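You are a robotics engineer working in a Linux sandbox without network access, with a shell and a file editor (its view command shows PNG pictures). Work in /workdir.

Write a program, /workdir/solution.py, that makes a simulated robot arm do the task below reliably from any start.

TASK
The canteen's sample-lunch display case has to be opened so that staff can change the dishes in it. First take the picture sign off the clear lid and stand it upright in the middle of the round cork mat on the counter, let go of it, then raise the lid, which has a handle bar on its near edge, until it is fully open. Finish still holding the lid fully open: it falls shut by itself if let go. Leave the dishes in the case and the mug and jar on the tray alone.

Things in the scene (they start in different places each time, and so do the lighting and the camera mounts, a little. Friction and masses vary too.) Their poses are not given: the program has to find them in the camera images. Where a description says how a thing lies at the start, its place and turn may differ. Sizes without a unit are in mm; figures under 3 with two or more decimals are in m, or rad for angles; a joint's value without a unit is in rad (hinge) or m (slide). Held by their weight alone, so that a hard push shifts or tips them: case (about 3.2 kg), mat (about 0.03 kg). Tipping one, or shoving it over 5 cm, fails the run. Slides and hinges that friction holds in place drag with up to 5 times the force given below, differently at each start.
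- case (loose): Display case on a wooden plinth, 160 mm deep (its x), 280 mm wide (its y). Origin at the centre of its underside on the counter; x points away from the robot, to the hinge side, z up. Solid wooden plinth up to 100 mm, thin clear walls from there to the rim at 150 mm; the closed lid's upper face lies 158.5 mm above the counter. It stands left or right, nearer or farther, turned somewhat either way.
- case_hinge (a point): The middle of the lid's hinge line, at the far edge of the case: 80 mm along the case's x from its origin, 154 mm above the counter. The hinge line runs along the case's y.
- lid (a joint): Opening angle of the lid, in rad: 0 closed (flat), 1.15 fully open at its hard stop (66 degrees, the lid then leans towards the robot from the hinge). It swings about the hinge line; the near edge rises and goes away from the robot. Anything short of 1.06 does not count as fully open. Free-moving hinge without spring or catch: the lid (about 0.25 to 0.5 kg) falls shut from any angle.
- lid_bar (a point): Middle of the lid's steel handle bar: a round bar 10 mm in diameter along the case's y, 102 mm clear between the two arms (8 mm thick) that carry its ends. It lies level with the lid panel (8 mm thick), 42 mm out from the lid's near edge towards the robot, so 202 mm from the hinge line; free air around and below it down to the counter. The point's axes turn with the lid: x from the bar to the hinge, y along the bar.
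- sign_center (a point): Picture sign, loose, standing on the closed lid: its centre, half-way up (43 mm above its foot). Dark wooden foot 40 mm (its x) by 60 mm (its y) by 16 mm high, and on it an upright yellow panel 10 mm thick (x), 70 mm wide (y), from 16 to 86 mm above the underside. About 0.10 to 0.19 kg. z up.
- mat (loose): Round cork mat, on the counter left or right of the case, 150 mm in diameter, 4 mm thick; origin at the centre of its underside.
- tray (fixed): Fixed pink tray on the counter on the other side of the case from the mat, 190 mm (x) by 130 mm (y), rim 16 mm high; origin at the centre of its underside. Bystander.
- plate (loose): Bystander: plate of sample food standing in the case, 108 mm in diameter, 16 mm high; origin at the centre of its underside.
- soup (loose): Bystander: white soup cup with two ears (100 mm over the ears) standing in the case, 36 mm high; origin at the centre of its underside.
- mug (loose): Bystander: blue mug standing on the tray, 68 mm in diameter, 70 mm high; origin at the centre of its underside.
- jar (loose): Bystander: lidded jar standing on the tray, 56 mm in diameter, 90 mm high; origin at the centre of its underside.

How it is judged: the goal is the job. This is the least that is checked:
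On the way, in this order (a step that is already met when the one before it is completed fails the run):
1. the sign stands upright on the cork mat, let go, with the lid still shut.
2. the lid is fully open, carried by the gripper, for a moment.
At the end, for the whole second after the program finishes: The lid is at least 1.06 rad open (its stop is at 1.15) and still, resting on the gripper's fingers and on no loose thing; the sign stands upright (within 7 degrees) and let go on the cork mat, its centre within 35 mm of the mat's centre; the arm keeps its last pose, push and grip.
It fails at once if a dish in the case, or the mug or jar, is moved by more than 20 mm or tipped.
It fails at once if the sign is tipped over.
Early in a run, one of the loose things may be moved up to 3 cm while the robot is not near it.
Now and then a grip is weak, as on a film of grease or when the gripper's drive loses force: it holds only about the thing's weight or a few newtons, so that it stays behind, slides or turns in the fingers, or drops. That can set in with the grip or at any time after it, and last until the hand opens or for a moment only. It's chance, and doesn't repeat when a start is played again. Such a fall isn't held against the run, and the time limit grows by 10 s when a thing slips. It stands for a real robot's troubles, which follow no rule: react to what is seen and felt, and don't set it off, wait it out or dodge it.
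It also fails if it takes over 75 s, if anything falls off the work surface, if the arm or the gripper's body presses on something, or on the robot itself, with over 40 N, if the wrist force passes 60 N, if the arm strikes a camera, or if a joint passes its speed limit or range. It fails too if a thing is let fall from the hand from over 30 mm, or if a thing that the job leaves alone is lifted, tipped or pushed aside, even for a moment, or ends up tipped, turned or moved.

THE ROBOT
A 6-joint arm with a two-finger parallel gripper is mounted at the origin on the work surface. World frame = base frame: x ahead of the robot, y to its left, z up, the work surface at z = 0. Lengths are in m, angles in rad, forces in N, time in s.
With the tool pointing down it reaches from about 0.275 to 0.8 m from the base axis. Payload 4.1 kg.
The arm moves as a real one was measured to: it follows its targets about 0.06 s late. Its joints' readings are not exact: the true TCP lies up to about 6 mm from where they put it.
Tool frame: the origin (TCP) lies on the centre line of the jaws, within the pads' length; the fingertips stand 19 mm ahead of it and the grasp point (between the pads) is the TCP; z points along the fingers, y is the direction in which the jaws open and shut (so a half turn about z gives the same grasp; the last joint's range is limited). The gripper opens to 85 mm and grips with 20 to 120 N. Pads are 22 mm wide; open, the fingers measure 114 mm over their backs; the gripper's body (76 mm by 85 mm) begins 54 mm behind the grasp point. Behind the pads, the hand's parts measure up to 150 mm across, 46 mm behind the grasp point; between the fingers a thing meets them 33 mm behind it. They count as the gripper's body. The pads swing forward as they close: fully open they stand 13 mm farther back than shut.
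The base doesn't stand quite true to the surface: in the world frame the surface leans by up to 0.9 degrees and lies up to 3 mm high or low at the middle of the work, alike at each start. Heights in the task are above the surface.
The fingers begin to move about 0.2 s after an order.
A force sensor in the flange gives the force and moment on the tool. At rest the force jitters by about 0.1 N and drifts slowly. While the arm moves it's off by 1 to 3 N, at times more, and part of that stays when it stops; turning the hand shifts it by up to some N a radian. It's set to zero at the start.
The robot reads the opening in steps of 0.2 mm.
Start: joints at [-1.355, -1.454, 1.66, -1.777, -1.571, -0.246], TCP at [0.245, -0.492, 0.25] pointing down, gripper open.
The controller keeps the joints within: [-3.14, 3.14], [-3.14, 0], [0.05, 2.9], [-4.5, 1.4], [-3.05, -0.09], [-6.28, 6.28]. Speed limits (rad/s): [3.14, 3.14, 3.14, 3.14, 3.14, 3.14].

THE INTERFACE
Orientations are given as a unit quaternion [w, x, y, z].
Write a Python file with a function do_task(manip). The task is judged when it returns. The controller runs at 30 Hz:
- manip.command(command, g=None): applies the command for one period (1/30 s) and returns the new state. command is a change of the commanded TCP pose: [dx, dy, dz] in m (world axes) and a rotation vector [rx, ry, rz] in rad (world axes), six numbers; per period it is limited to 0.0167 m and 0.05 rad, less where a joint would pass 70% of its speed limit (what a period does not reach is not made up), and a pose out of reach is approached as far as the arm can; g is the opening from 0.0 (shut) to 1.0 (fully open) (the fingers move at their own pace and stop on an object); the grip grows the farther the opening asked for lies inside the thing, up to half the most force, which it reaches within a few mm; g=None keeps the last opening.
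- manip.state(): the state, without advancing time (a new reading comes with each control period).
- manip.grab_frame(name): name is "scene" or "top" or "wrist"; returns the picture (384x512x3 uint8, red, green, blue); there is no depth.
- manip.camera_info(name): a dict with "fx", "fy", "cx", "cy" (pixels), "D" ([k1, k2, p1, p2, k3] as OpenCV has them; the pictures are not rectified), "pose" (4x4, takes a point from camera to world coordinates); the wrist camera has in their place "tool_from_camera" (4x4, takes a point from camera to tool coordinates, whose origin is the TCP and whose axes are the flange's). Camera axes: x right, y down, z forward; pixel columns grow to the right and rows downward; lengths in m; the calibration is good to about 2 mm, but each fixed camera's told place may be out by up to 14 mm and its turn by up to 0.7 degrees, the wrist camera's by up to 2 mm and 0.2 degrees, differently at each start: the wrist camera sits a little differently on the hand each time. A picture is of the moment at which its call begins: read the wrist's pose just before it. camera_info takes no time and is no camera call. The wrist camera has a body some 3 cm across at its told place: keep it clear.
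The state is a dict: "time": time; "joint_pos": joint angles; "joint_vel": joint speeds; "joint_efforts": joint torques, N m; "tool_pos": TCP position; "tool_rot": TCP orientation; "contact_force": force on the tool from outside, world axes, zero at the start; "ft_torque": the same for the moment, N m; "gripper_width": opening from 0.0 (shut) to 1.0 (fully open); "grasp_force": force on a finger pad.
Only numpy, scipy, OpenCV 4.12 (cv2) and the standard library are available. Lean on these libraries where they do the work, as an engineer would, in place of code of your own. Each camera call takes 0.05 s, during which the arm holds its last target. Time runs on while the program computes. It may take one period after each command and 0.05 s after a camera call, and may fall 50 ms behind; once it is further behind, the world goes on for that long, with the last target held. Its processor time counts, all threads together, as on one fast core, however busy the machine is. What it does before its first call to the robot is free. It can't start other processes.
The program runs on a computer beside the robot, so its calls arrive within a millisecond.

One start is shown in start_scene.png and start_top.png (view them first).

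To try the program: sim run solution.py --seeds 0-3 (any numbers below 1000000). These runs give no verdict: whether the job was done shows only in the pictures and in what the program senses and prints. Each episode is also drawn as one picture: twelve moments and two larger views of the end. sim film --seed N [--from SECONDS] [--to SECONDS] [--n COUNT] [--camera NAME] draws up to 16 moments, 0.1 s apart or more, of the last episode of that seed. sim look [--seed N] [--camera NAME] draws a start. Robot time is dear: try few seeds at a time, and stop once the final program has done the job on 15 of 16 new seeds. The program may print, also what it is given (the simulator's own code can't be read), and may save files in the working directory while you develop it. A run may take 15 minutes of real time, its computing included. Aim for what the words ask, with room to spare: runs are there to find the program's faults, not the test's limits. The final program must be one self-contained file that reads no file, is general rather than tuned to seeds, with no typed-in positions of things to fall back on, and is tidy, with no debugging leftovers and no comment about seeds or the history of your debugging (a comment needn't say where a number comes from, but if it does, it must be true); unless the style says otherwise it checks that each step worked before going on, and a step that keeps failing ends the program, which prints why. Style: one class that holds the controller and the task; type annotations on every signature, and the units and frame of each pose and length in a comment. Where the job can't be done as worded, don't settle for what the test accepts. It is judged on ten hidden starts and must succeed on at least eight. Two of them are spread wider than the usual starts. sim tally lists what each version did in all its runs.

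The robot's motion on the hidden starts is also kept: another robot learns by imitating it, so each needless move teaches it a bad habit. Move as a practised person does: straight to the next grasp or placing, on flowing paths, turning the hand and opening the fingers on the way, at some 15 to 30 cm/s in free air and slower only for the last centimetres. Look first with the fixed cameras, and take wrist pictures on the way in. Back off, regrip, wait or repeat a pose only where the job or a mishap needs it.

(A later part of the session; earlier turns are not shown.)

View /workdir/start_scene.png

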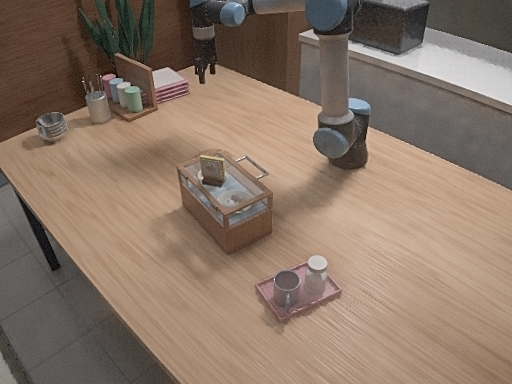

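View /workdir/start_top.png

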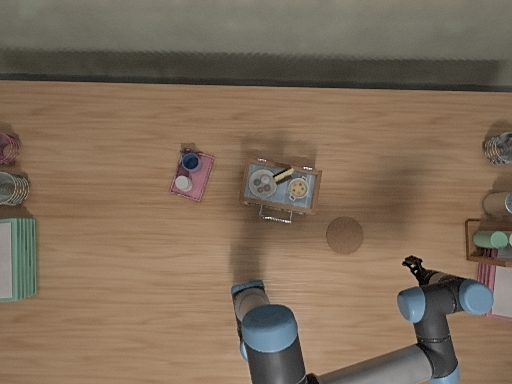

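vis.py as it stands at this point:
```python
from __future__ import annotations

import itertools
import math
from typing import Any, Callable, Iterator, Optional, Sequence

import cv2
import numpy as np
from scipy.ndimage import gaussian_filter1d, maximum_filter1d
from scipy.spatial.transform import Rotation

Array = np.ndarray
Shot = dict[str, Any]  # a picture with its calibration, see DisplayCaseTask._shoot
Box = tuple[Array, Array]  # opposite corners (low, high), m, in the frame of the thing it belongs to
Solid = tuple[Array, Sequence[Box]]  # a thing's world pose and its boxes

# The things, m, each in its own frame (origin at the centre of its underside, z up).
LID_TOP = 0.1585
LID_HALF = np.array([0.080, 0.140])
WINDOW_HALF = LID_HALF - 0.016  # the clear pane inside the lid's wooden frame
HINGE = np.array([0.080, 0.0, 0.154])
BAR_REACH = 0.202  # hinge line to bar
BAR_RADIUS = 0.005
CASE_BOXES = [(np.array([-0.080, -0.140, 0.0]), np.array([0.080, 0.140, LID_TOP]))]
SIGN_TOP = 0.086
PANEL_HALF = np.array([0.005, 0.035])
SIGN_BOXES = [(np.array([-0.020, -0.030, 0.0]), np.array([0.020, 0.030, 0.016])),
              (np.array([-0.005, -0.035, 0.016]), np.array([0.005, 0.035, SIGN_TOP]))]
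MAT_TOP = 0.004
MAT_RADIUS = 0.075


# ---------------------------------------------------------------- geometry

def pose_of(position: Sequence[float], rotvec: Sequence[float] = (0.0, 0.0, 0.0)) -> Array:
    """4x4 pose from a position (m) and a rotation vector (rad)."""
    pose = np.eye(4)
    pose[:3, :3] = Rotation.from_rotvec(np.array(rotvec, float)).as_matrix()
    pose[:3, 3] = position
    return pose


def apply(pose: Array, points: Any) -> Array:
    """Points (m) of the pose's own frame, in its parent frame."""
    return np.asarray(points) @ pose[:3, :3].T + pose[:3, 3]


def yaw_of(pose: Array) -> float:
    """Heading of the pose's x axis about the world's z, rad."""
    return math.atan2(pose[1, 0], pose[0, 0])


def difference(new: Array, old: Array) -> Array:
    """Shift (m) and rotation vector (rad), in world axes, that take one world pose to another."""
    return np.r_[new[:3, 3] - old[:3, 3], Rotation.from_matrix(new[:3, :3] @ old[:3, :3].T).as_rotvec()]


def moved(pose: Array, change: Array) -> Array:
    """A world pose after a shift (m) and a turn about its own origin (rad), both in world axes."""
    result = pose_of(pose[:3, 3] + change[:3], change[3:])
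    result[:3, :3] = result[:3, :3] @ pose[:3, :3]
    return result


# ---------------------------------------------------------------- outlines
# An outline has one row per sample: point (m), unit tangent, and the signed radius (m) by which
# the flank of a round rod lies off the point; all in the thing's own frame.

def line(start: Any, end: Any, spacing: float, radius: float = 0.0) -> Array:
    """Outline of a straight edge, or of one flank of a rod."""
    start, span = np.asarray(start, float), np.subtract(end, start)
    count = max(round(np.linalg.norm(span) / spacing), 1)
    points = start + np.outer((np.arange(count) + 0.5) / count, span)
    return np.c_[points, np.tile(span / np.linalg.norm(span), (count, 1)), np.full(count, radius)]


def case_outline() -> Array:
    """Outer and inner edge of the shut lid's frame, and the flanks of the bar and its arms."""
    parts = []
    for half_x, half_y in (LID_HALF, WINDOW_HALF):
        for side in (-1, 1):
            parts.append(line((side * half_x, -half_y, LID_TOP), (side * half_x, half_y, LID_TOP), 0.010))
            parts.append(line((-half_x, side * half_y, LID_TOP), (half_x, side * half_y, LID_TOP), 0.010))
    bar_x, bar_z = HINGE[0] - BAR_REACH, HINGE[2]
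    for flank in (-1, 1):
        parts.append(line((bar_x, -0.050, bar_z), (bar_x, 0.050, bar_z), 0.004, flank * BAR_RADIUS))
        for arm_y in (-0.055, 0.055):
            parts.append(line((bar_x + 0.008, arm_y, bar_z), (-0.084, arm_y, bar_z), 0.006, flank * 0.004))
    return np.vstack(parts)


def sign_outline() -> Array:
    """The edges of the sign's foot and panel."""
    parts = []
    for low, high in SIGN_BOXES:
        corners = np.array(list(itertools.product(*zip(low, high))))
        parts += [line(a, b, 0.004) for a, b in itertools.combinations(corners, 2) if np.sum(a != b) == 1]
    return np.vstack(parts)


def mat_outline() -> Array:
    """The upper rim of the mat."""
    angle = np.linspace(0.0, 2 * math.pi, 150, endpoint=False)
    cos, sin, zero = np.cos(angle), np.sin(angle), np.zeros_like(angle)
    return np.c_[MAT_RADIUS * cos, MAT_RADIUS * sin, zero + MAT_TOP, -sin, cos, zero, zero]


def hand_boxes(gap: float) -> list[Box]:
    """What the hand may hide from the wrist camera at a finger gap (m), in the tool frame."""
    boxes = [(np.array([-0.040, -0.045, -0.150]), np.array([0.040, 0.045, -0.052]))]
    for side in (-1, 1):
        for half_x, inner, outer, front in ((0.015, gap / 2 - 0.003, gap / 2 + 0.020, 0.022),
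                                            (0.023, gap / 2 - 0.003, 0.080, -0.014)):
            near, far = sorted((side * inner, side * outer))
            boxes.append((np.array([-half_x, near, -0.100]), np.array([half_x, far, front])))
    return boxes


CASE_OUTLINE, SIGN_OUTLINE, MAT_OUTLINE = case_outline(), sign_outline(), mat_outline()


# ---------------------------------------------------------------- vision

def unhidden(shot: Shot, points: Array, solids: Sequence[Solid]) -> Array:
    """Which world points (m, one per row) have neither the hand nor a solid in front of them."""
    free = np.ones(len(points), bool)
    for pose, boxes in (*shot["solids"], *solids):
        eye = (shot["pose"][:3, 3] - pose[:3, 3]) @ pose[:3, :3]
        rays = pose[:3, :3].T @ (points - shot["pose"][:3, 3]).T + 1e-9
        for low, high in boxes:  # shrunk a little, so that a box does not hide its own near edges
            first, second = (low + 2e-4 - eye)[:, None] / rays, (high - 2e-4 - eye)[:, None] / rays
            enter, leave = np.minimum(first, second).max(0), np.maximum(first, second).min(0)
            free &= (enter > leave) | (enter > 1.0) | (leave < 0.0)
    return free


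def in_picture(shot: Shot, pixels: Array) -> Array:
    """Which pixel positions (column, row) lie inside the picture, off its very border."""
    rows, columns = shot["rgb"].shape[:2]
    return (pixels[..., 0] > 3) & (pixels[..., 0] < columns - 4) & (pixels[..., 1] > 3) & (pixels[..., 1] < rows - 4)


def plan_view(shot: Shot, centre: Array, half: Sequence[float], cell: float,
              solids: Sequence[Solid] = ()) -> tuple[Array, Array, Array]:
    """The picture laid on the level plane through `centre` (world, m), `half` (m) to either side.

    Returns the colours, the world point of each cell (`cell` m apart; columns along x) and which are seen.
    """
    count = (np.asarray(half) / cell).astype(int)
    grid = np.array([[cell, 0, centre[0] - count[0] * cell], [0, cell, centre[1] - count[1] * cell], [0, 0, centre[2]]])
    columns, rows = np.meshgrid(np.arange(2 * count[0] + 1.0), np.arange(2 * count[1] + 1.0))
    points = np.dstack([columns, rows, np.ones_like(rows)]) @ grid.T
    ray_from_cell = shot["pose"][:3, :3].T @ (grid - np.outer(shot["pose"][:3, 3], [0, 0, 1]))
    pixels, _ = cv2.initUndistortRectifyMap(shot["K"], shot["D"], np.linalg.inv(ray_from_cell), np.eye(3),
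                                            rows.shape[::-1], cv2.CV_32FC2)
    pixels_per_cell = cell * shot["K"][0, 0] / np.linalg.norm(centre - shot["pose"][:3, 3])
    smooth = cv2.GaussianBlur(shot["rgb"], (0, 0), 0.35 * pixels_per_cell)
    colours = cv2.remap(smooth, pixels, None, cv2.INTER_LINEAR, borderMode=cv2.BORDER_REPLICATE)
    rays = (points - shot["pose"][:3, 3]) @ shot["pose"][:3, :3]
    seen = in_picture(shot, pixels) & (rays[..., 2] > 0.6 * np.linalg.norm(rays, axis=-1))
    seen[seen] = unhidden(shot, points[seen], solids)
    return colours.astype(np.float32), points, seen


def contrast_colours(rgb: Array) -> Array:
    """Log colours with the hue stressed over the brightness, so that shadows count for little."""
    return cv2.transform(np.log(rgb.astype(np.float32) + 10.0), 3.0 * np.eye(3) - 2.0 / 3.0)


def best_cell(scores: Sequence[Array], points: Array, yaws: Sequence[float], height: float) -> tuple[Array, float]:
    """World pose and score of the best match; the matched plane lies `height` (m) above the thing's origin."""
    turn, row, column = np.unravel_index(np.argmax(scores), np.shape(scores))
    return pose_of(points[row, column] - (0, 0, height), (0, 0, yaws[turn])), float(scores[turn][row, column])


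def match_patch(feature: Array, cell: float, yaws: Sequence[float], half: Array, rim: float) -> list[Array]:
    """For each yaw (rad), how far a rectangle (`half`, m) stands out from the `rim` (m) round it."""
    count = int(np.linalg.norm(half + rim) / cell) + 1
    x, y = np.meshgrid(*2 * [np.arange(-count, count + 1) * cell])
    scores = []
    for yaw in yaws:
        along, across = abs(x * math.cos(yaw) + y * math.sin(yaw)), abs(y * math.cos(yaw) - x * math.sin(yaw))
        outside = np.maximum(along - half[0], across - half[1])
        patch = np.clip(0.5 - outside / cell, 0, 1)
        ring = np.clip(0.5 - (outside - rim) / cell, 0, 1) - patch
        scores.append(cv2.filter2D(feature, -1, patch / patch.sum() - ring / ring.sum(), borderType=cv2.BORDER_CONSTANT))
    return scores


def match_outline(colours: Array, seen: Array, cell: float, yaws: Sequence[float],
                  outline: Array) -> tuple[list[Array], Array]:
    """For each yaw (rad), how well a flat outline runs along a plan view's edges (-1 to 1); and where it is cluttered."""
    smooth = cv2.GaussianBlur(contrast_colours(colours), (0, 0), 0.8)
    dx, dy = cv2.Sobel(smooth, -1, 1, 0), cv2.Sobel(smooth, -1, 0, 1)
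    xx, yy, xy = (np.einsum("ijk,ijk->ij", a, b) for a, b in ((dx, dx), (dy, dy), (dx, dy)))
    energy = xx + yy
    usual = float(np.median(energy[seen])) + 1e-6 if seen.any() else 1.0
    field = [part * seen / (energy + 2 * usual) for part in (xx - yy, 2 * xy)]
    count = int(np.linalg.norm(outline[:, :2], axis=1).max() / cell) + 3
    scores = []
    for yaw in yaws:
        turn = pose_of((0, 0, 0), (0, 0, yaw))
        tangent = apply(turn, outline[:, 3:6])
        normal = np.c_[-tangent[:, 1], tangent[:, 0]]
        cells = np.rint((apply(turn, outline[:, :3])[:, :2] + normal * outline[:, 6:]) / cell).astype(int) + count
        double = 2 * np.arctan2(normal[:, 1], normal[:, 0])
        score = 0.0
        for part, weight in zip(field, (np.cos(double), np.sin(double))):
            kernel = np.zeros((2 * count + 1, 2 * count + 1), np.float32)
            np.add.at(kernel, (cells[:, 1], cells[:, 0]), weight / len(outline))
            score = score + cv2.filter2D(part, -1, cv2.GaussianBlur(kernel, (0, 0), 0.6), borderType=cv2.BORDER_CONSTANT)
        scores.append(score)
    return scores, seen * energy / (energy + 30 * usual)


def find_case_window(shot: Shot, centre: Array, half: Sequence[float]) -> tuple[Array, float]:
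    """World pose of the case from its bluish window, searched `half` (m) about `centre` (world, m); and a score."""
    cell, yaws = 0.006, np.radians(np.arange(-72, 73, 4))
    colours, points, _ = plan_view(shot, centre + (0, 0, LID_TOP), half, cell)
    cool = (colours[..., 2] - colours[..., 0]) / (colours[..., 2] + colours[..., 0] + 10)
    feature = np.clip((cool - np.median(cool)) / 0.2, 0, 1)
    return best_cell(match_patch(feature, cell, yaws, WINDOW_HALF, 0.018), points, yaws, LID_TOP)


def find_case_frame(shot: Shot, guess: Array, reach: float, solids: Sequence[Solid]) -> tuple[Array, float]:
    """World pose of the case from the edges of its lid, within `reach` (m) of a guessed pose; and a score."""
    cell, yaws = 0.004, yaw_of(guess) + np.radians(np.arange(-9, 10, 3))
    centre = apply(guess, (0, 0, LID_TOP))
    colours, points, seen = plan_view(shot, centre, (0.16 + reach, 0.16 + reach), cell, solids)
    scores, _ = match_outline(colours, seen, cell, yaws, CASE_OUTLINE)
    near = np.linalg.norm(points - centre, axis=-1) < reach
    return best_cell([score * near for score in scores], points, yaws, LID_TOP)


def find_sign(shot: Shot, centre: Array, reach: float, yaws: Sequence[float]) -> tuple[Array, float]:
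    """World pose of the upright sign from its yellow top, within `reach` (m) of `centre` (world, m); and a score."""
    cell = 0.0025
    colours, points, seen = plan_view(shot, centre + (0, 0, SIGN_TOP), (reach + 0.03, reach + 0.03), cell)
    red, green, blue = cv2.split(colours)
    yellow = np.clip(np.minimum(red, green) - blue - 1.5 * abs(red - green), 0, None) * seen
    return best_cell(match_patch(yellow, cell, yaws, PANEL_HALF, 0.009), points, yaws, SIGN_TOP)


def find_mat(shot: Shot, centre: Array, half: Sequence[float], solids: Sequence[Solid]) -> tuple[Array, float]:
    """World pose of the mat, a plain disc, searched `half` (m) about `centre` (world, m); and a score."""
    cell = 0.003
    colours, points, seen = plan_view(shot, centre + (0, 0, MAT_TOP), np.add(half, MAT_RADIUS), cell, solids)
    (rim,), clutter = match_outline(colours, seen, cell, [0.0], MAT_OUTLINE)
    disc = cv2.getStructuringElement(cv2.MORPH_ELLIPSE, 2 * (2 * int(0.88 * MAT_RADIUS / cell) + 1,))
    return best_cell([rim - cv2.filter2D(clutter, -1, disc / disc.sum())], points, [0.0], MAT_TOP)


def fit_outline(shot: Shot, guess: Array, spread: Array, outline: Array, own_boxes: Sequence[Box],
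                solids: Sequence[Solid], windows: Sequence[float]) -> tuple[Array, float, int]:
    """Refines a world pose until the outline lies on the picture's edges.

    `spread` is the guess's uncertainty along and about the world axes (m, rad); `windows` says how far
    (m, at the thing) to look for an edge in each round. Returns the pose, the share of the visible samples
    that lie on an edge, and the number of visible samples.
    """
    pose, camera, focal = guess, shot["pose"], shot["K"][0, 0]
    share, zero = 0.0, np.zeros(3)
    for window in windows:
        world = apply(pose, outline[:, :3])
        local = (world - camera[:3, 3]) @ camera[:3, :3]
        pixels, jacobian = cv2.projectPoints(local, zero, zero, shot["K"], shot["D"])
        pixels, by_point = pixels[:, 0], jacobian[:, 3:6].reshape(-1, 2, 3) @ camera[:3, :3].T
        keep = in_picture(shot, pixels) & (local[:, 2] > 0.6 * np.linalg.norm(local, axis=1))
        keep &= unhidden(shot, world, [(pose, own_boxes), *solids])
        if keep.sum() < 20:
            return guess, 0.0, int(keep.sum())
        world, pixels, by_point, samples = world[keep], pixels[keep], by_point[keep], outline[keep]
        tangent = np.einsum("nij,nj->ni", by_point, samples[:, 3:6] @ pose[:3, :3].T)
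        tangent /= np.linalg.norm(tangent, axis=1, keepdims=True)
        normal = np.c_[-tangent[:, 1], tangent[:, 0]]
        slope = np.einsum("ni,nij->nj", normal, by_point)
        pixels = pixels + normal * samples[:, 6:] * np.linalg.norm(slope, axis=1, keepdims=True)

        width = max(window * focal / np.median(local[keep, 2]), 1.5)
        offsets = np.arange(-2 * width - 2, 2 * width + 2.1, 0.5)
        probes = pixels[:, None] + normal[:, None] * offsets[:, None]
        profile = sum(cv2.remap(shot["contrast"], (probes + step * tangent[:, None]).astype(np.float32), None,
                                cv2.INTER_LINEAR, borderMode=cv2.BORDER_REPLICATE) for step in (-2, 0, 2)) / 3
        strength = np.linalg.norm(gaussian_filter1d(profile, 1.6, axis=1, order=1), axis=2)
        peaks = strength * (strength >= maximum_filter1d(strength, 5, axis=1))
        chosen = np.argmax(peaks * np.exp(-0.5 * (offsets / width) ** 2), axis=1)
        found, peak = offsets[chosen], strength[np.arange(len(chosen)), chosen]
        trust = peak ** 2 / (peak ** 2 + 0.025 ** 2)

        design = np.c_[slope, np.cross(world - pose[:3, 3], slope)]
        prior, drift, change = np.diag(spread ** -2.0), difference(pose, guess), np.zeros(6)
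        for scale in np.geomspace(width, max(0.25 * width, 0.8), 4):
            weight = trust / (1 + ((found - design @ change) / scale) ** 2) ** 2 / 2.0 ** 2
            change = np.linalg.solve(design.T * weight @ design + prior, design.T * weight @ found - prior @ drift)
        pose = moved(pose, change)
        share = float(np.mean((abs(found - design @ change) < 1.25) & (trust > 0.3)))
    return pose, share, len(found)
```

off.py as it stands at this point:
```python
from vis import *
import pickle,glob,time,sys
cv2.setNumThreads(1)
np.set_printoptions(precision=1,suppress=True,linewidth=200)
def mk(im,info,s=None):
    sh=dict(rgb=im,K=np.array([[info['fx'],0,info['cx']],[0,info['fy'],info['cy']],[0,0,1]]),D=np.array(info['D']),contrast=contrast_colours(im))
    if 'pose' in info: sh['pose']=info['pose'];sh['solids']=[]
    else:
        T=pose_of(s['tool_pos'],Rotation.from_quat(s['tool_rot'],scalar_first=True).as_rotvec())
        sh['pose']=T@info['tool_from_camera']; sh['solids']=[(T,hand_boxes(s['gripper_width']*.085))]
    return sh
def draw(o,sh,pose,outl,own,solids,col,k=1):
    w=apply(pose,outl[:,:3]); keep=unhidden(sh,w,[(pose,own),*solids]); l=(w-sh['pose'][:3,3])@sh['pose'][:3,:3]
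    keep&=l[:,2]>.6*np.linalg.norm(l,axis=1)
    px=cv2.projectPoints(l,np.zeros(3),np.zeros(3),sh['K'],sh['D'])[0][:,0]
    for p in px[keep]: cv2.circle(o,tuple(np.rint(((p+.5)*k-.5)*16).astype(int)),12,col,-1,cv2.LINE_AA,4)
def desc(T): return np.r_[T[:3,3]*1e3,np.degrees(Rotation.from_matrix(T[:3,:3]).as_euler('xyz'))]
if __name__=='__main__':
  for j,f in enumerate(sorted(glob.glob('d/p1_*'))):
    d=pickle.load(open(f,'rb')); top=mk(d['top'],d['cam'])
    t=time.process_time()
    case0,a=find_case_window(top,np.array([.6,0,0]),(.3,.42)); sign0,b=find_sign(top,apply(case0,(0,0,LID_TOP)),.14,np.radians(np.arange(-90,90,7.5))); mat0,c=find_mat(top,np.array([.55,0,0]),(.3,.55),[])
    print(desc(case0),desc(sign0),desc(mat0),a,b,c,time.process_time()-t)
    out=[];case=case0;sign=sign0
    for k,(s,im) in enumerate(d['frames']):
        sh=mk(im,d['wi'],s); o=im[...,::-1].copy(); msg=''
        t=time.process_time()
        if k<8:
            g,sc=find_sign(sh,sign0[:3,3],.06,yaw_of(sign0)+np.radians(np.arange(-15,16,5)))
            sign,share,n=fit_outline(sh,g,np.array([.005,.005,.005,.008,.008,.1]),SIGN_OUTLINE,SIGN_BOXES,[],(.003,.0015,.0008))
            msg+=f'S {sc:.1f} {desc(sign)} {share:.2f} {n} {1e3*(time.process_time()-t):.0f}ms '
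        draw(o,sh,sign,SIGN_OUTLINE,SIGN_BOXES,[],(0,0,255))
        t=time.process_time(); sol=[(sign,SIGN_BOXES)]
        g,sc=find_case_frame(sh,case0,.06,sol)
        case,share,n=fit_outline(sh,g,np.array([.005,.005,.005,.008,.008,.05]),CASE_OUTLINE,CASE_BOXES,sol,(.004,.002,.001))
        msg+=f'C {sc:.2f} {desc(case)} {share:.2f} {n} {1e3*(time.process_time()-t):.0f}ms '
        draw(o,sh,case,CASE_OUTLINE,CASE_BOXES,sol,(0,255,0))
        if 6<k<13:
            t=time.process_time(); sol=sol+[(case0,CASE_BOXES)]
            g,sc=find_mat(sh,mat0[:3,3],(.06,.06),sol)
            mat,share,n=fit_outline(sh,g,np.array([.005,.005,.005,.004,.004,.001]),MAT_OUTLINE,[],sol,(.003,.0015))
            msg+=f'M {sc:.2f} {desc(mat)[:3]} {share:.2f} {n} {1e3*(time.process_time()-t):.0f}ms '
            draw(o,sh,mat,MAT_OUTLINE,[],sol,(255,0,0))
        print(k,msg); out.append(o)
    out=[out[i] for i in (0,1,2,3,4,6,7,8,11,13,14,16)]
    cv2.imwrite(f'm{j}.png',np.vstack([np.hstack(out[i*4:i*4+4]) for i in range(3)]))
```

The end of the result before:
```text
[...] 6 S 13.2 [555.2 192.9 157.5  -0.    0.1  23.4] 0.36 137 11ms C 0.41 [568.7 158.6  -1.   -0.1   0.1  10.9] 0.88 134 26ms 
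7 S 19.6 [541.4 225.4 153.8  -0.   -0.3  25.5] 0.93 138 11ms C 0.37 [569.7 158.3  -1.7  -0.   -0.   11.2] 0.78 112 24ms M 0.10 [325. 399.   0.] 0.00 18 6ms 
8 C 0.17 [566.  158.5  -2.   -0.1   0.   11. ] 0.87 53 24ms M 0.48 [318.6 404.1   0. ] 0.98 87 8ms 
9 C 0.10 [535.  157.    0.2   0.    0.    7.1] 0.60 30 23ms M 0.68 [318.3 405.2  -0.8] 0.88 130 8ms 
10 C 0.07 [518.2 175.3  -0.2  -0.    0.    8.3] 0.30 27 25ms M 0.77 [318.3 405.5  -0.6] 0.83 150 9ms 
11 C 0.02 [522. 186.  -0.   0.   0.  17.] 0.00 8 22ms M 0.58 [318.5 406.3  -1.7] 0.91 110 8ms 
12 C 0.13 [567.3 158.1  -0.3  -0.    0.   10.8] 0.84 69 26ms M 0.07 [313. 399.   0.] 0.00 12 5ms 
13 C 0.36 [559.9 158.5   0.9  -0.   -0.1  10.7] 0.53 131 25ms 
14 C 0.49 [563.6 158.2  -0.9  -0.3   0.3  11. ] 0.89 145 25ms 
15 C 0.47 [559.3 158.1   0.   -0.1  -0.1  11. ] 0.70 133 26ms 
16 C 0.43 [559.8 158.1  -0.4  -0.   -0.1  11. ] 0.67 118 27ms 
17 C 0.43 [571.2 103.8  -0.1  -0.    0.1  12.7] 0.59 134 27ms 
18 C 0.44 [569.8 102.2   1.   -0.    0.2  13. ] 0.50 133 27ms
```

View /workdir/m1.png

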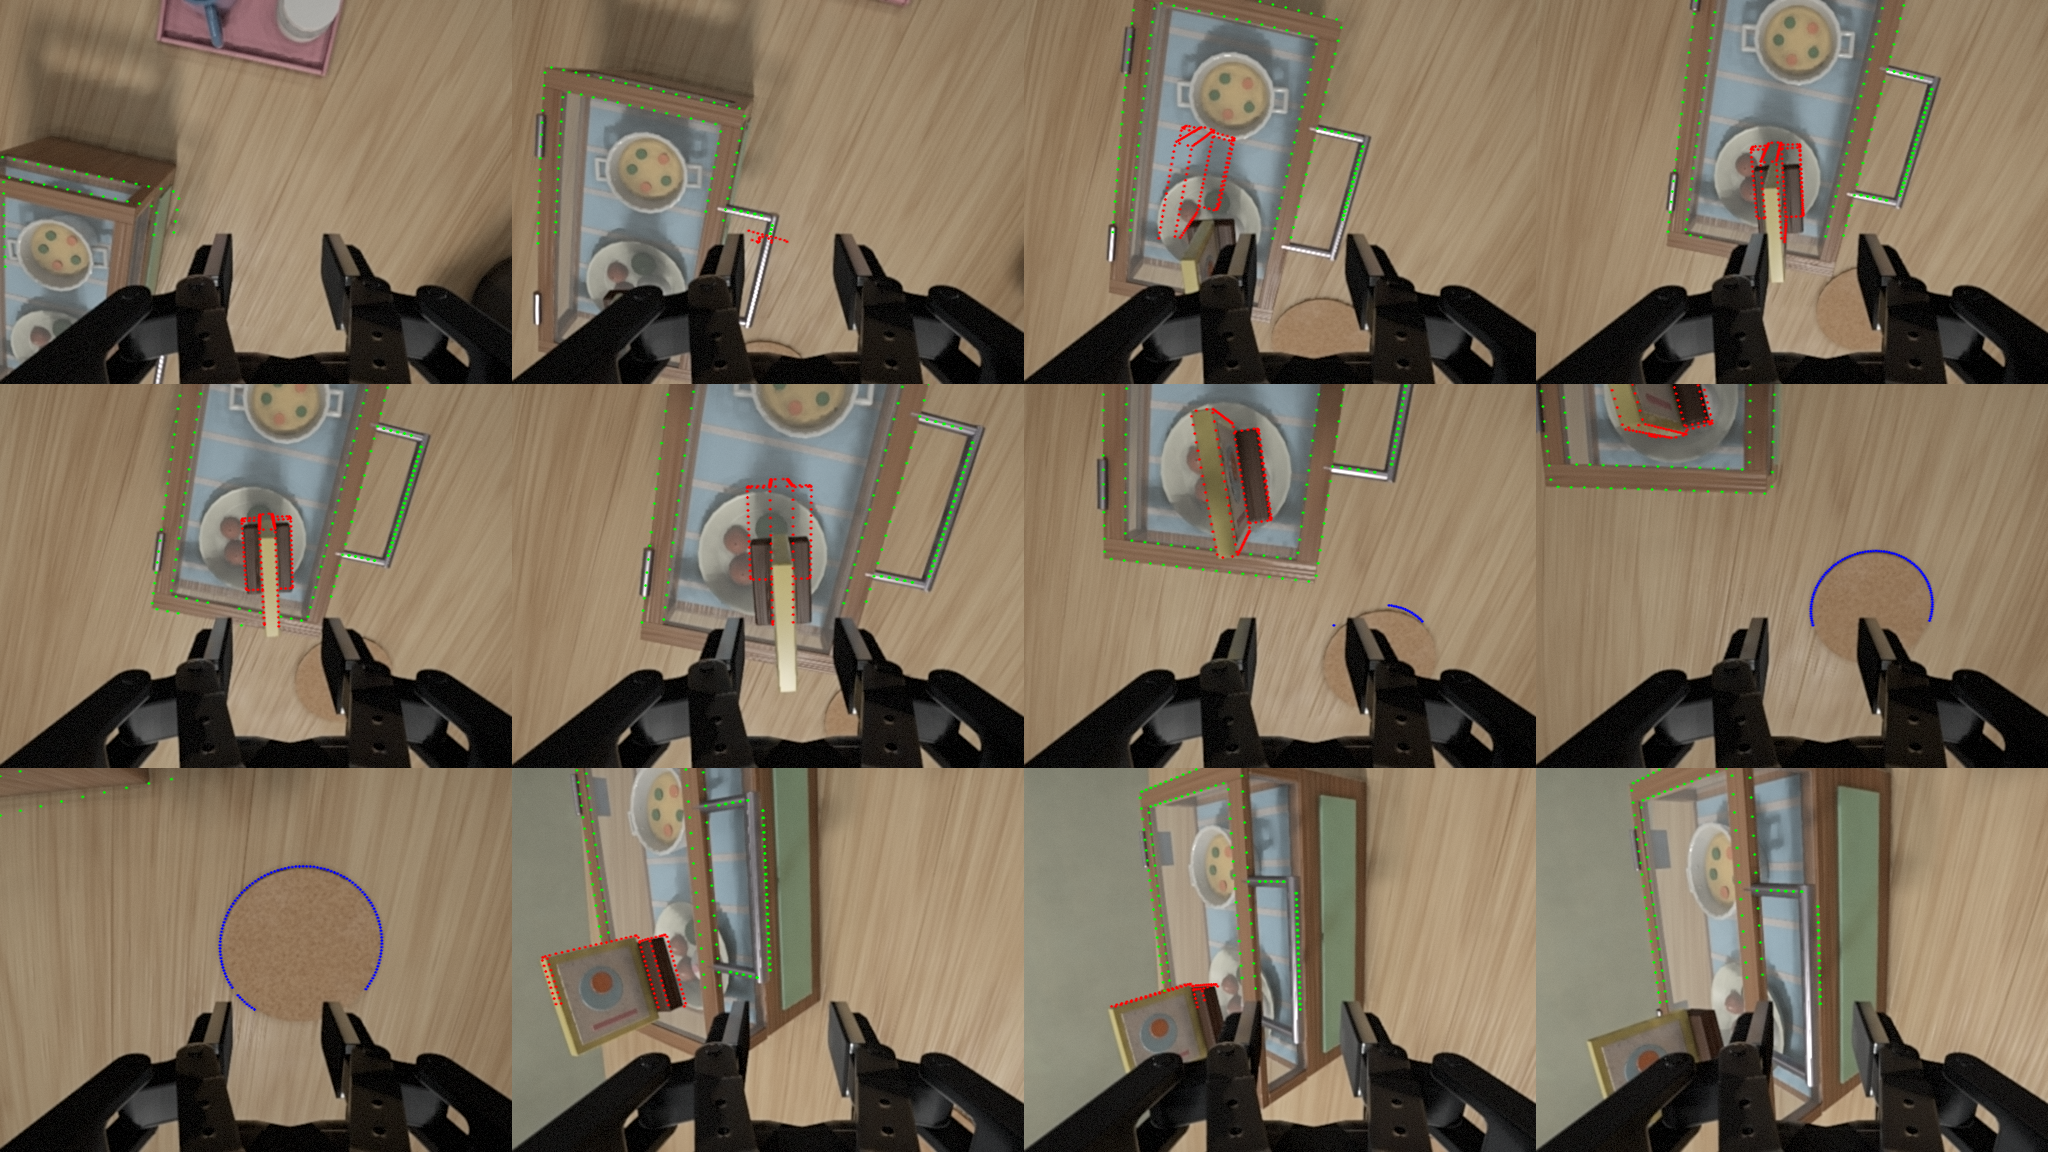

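```bash
cd /workdir; python3 - <<'E'
s=open('vis.py').read()
s=s.replace("np.array([-0.040, -0.045, -0.150]), np.array([0.040, 0.045, -0.052])","np.array([-0.016, -0.045, -0.100]), np.array([0.016, 0.045, -0.052])")
s=s.replace("""((0.015, gap / 2 - 0.003, gap / 2 + 0.020, 0.022),
                                            (0.023, gap / 2 - 0.003, 0.080, -0.014))""","""((0.014, gap / 2 - 0.002, gap / 2 + 0.018, 0.021),
                                            (0.020, gap / 2 + 0.003, 0.080, -0.020))""")
s=s.replace('''sum(cv2.remap(shot["contrast"], (probes + step * tangent[:, None]).astype(np.float32), None,
                                cv2.INTER_LINEAR, borderMode=cv2.BORDER_REPLICATE) for step in (-2, 0, 2)) / 3
''','''sum(cv2.remap(image, (probes + step * tangent[:, None]).astype(np.float32), None,
                                cv2.INTER_LINEAR, borderMode=cv2.BORDER_REPLICATE) for step in (-2, 0, 2))
        profile = (profile / (profile.mean(axis=1, keepdims=True) + 30.0)) @ STRESS_HUE
''')
s=s.replace("    share, zero = 0.0, np.zeros(3)\n","    image, share, zero = shot[\"rgb\"].astype(np.float32), 0.0, np.zeros(3)\n")
s=s.replace('''def contrast_colours(rgb: Array) -> Array:
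    """Log colours with the hue stressed over the brightness, so that shadows count for little."""
    return cv2.transform(np.log(rgb.astype(np.float32) + 10.0), 3.0 * np.eye(3) - 2.0 / 3.0)


''','')
s=s.replace("contrast_colours(colours)","np.log(colours + 10.0) @ STRESS_HUE")
s=s.replace("MAT_RADIUS = 0.075\n","MAT_RADIUS = 0.075\n\nSTRESS_HUE = np.float32(3.0 * np.eye(3) - 2.0 / 3.0)  # weighs hue over brightness, so that shadows count for little\n")
open('vis.py','w').write(s)
s=open('off.py').read()
s=s.replace(",contrast=contrast_colours(im)","")
s=s.replace("g,sc=find_case_frame(sh,case0,.06,sol)","g,sc=find_case_frame(sh,case0,.06,sol) if k<8 else (good,0)\n        if k==5: good=case")
s=s.replace("        draw(o,sh,sign,","""        Y,X=np.mgrid[0:384,0:512]; r=cv2.undistortPoints(np.c_[X.ravel(),Y.ravel()].astype(float)[:,None],sh['K'],sh['D'])[:,0]
        o[~unhidden(sh,apply(sh['pose'],np.c_[r,r[:,0]*0+1]*.3),[]).reshape(384,512),0]=150
        draw(o,sh,sign,""")
open('off.py','w').write(s)
E
python3 off.py
```

View /workdir/m0.png

```text
[552. -54.   0.   0.   0.  12.] [537.  -24.  158.5   0.    0.  -67.5] [415. 270.   0.   0.   0.   0.] 0.6766258478164673 10.09332275390625 0.8447070717811584 0.13511198000000002
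0 S 1.8 [ 527.1 -100.2  157.2   -0.     0.1  -82.6] 0.36 149 12ms C 0.36 [553.6 -43.9   1.9   0.    0.1  10.7] 0.82 110 97ms 
1 S 26.4 [537.8 -15.1 156.2   0.   -0.  -66. ] 0.87 162 47ms C 0.46 [554.7 -44.6   2.   -0.1   0.1  10.7] 0.92 146 108ms 
2 S 24.9 [538.2 -16.2 155.1   0.1  -0.  -66.3] 0.88 138 48ms C 0.53 [555.2 -45.2   1.   -0.1   0.2  10.7] 0.90 181 128ms 
3 S 25.6 [538.7 -18.  155.1   0.1  -0.3 -66.1] 0.91 186 49ms C 0.55 [555.8 -45.6   1.2  -0.    0.1  10.7] 0.78 197 112ms 
4 S 25.6 [539.5 -18.1 156.7   0.   -0.2 -66.3] 0.87 146 47ms C 0.52 [556.  -45.8   1.5  -0.    0.2  10.6] 0.82 179 126ms 
5 S 26.4 [539.6 -18.2 156.5   0.   -0.2 -66.2] 0.83 144 60ms C 0.47 [556.1 -45.9   1.2  -0.    0.2  10.6] 0.89 174 114ms 
6 S 23.7 [539.2 -18.5 155.8  -0.   -0.1 -66.2] 0.89 142 48ms C 0.40 [556.4 -45.7   1.1  -0.1   0.2  10.7] 0.89 156 112ms 
7 S 7.2 [561.8  -5.5 160.3  -0.    0.1 -79.7] 0.28 105 47ms C 0.31 [557.9 -44.4   1.3   0.   -0.   10.5] 0.82 112 111ms M 0.58 [434.  274.4  -2.8] 0.87 108 32ms 
8 C 0.00 [558.4 -45.    0.4  -0.1   0.2  10.4] 0.89 37 28ms M 0.57 [438.7 274.3   2.4] 0.89 106 32ms 
9 C 0.00 [556.  -45.8   1.5  -0.    0.2  10.6] 0.00 0 1ms M 0.78 [439.4 275.4   1.9] 0.95 150 20ms 
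10 C 0.00 [556.  -45.8   1.5  -0.    0.2  10.6] 0.00 0 1ms M 0.80 [439.8 276.2   2.3] 0.94 150 33ms 
11 C 0.00 [556.  -45.8   1.5  -0.    0.2  10.6] 0.00 0 1ms M 0.75 [440.1 276.3   0.6] 0.95 141 32ms 
12 C 0.00 [556.  -45.8   1.5  -0.    0.2  10.6] 0.00 13 1ms M 0.35 [436.4 274.1   1.2] 0.95 61 32ms 
13 C 0.00 [556.6 -44.5   0.9  -0.3   0.2  10.7] 0.90 142 18ms 
14 C 0.00 [556.3 -45.7   0.5  -0.4   0.2  10.3] 0.80 157 18ms 
15 C 0.00 [555.3 -46.1   0.8  -0.4   0.1  10.1] 0.69 150 31ms 
16 C 0.00 [553.9 -46.5   1.5  -0.3   0.    9.9] 0.64 132 30ms 
17 C 0.00 [554.  -46.5   1.5  -0.3  -0.    9.9] 0.69 132 32ms 
18 C 0.00 [557.3 -45.3   0.   -0.4   0.1  10.4] 0.87 114 30ms 
[570. 150.   0.   0.   0.   8.] [545.  217.5 158.5   0.    0.   22.5] [352. 393.   0.   0.   0.   0.] 0.6697887182235718 12.146855354309082 0.7332531809806824 0.10046802899999996
0 S 0.0 [455.  127.5 158.5   0.    0.    7.5] 0.00 0 7ms C 0.11 [513.6 130.4   0.4  -0.   -0.   16.8] 0.55 44 97ms 
1 S 0.0 [453.2 127.4 158.8   0.    0.    9. ] 0.35 106 47ms C 0.31 [566.6 158.6  -0.8  -0.    0.   10.7] 0.93 96 96ms 
2 S 3.9 [572.6 170.2 158.6   0.    0.    9.3] 0.20 158 48ms C 0.57 [567.6 158.4  -1.5  -0.   -0.   10.8] 0.88 182 98ms 
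3 S 19.3 [539.6 225.6 155.8   0.   -0.1  25.1] 0.86 171 47ms C 0.57 [568.1 158.4  -1.   -0.   -0.1  10.9] 0.94 174 98ms 
4 S 22.4 [539.9 225.1 155.   -0.   -0.1  25.2] 0.83 146 47ms C 0.55 [568.5 158.3  -0.3  -0.    0.1  10.8] 0.90 169 112ms 
5 S 21.1 [541.3 222.4 158.5  -0.   -0.2  25.8] 0.82 145 33ms C 0.51 [568.5 158.4  -0.7  -0.1   0.1  10.9] 0.92 159 112ms 
6 S 18.3 [541.1 223.3 156.6  -0.   -0.3  25.9] 0.72 144 49ms C 0.42 [568.6 158.6  -1.   -0.    0.1  10.9] 0.90 148 112ms 
7 S 19.6 [541.3 225.3 154.   -0.1  -0.3  25.7] 0.90 138 49ms C 0.37 [569.5 158.4  -1.5  -0.    0.   11.2] 0.85 112 110ms M 0.40 [319.7 402.5   0.9] 0.88 67 29ms 
8 C 0.00 [565.8 158.3   2.9  -0.   -0.1  10.8] 0.88 51 17ms M 0.65 [318.5 403.9  -0.2] 0.92 118 32ms 
9 C 0.00 [568.7 159.4  -0.4  -0.1   0.1  10.7] 1.00 24 16ms M 0.70 [318.4 405.1  -0.2] 0.87 133 31ms 
10 C 0.00 [568.5 158.3  -0.3  -0.    0.1  10.8] 0.00 4 1ms M 0.77 [318.3 405.5  -0.2] 0.81 150 46ms 
11 C 0.00 [568.5 158.3  -0.3  -0.    0.1  10.8] 0.00 0 1ms M 0.70 [318.5 406.2  -2.8] 0.89 133 33ms 
12 C 0.00 [567.3 158.   -0.   -0.   -0.   10.8] 0.81 69 18ms M 0.31 [317.3 402.3   0.7] 0.76 54 31ms 
13 C 0.00 [568.3 159.5  -3.4  -0.1   0.2  10.9] 0.78 134 18ms 
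14 C 0.00 [567.1 158.2  -2.4  -0.3   0.   10.8] 0.81 167 18ms 
15 C 0.00 [566.9 158.1  -2.6  -0.4   0.1  10.7] 0.86 161 30ms 
16 C 0.00 [568.4 158.1  -3.1  -0.4   0.1  10.7] 0.75 154 18ms 
17 C 0.00 [568.5 158.2  -3.1  -0.4   0.1  10.7] 0.75 154 31ms 
18 C 0.00 [568.1 158.3  -2.9  -0.4   0.1  10.7] 0.89 122 31ms
```

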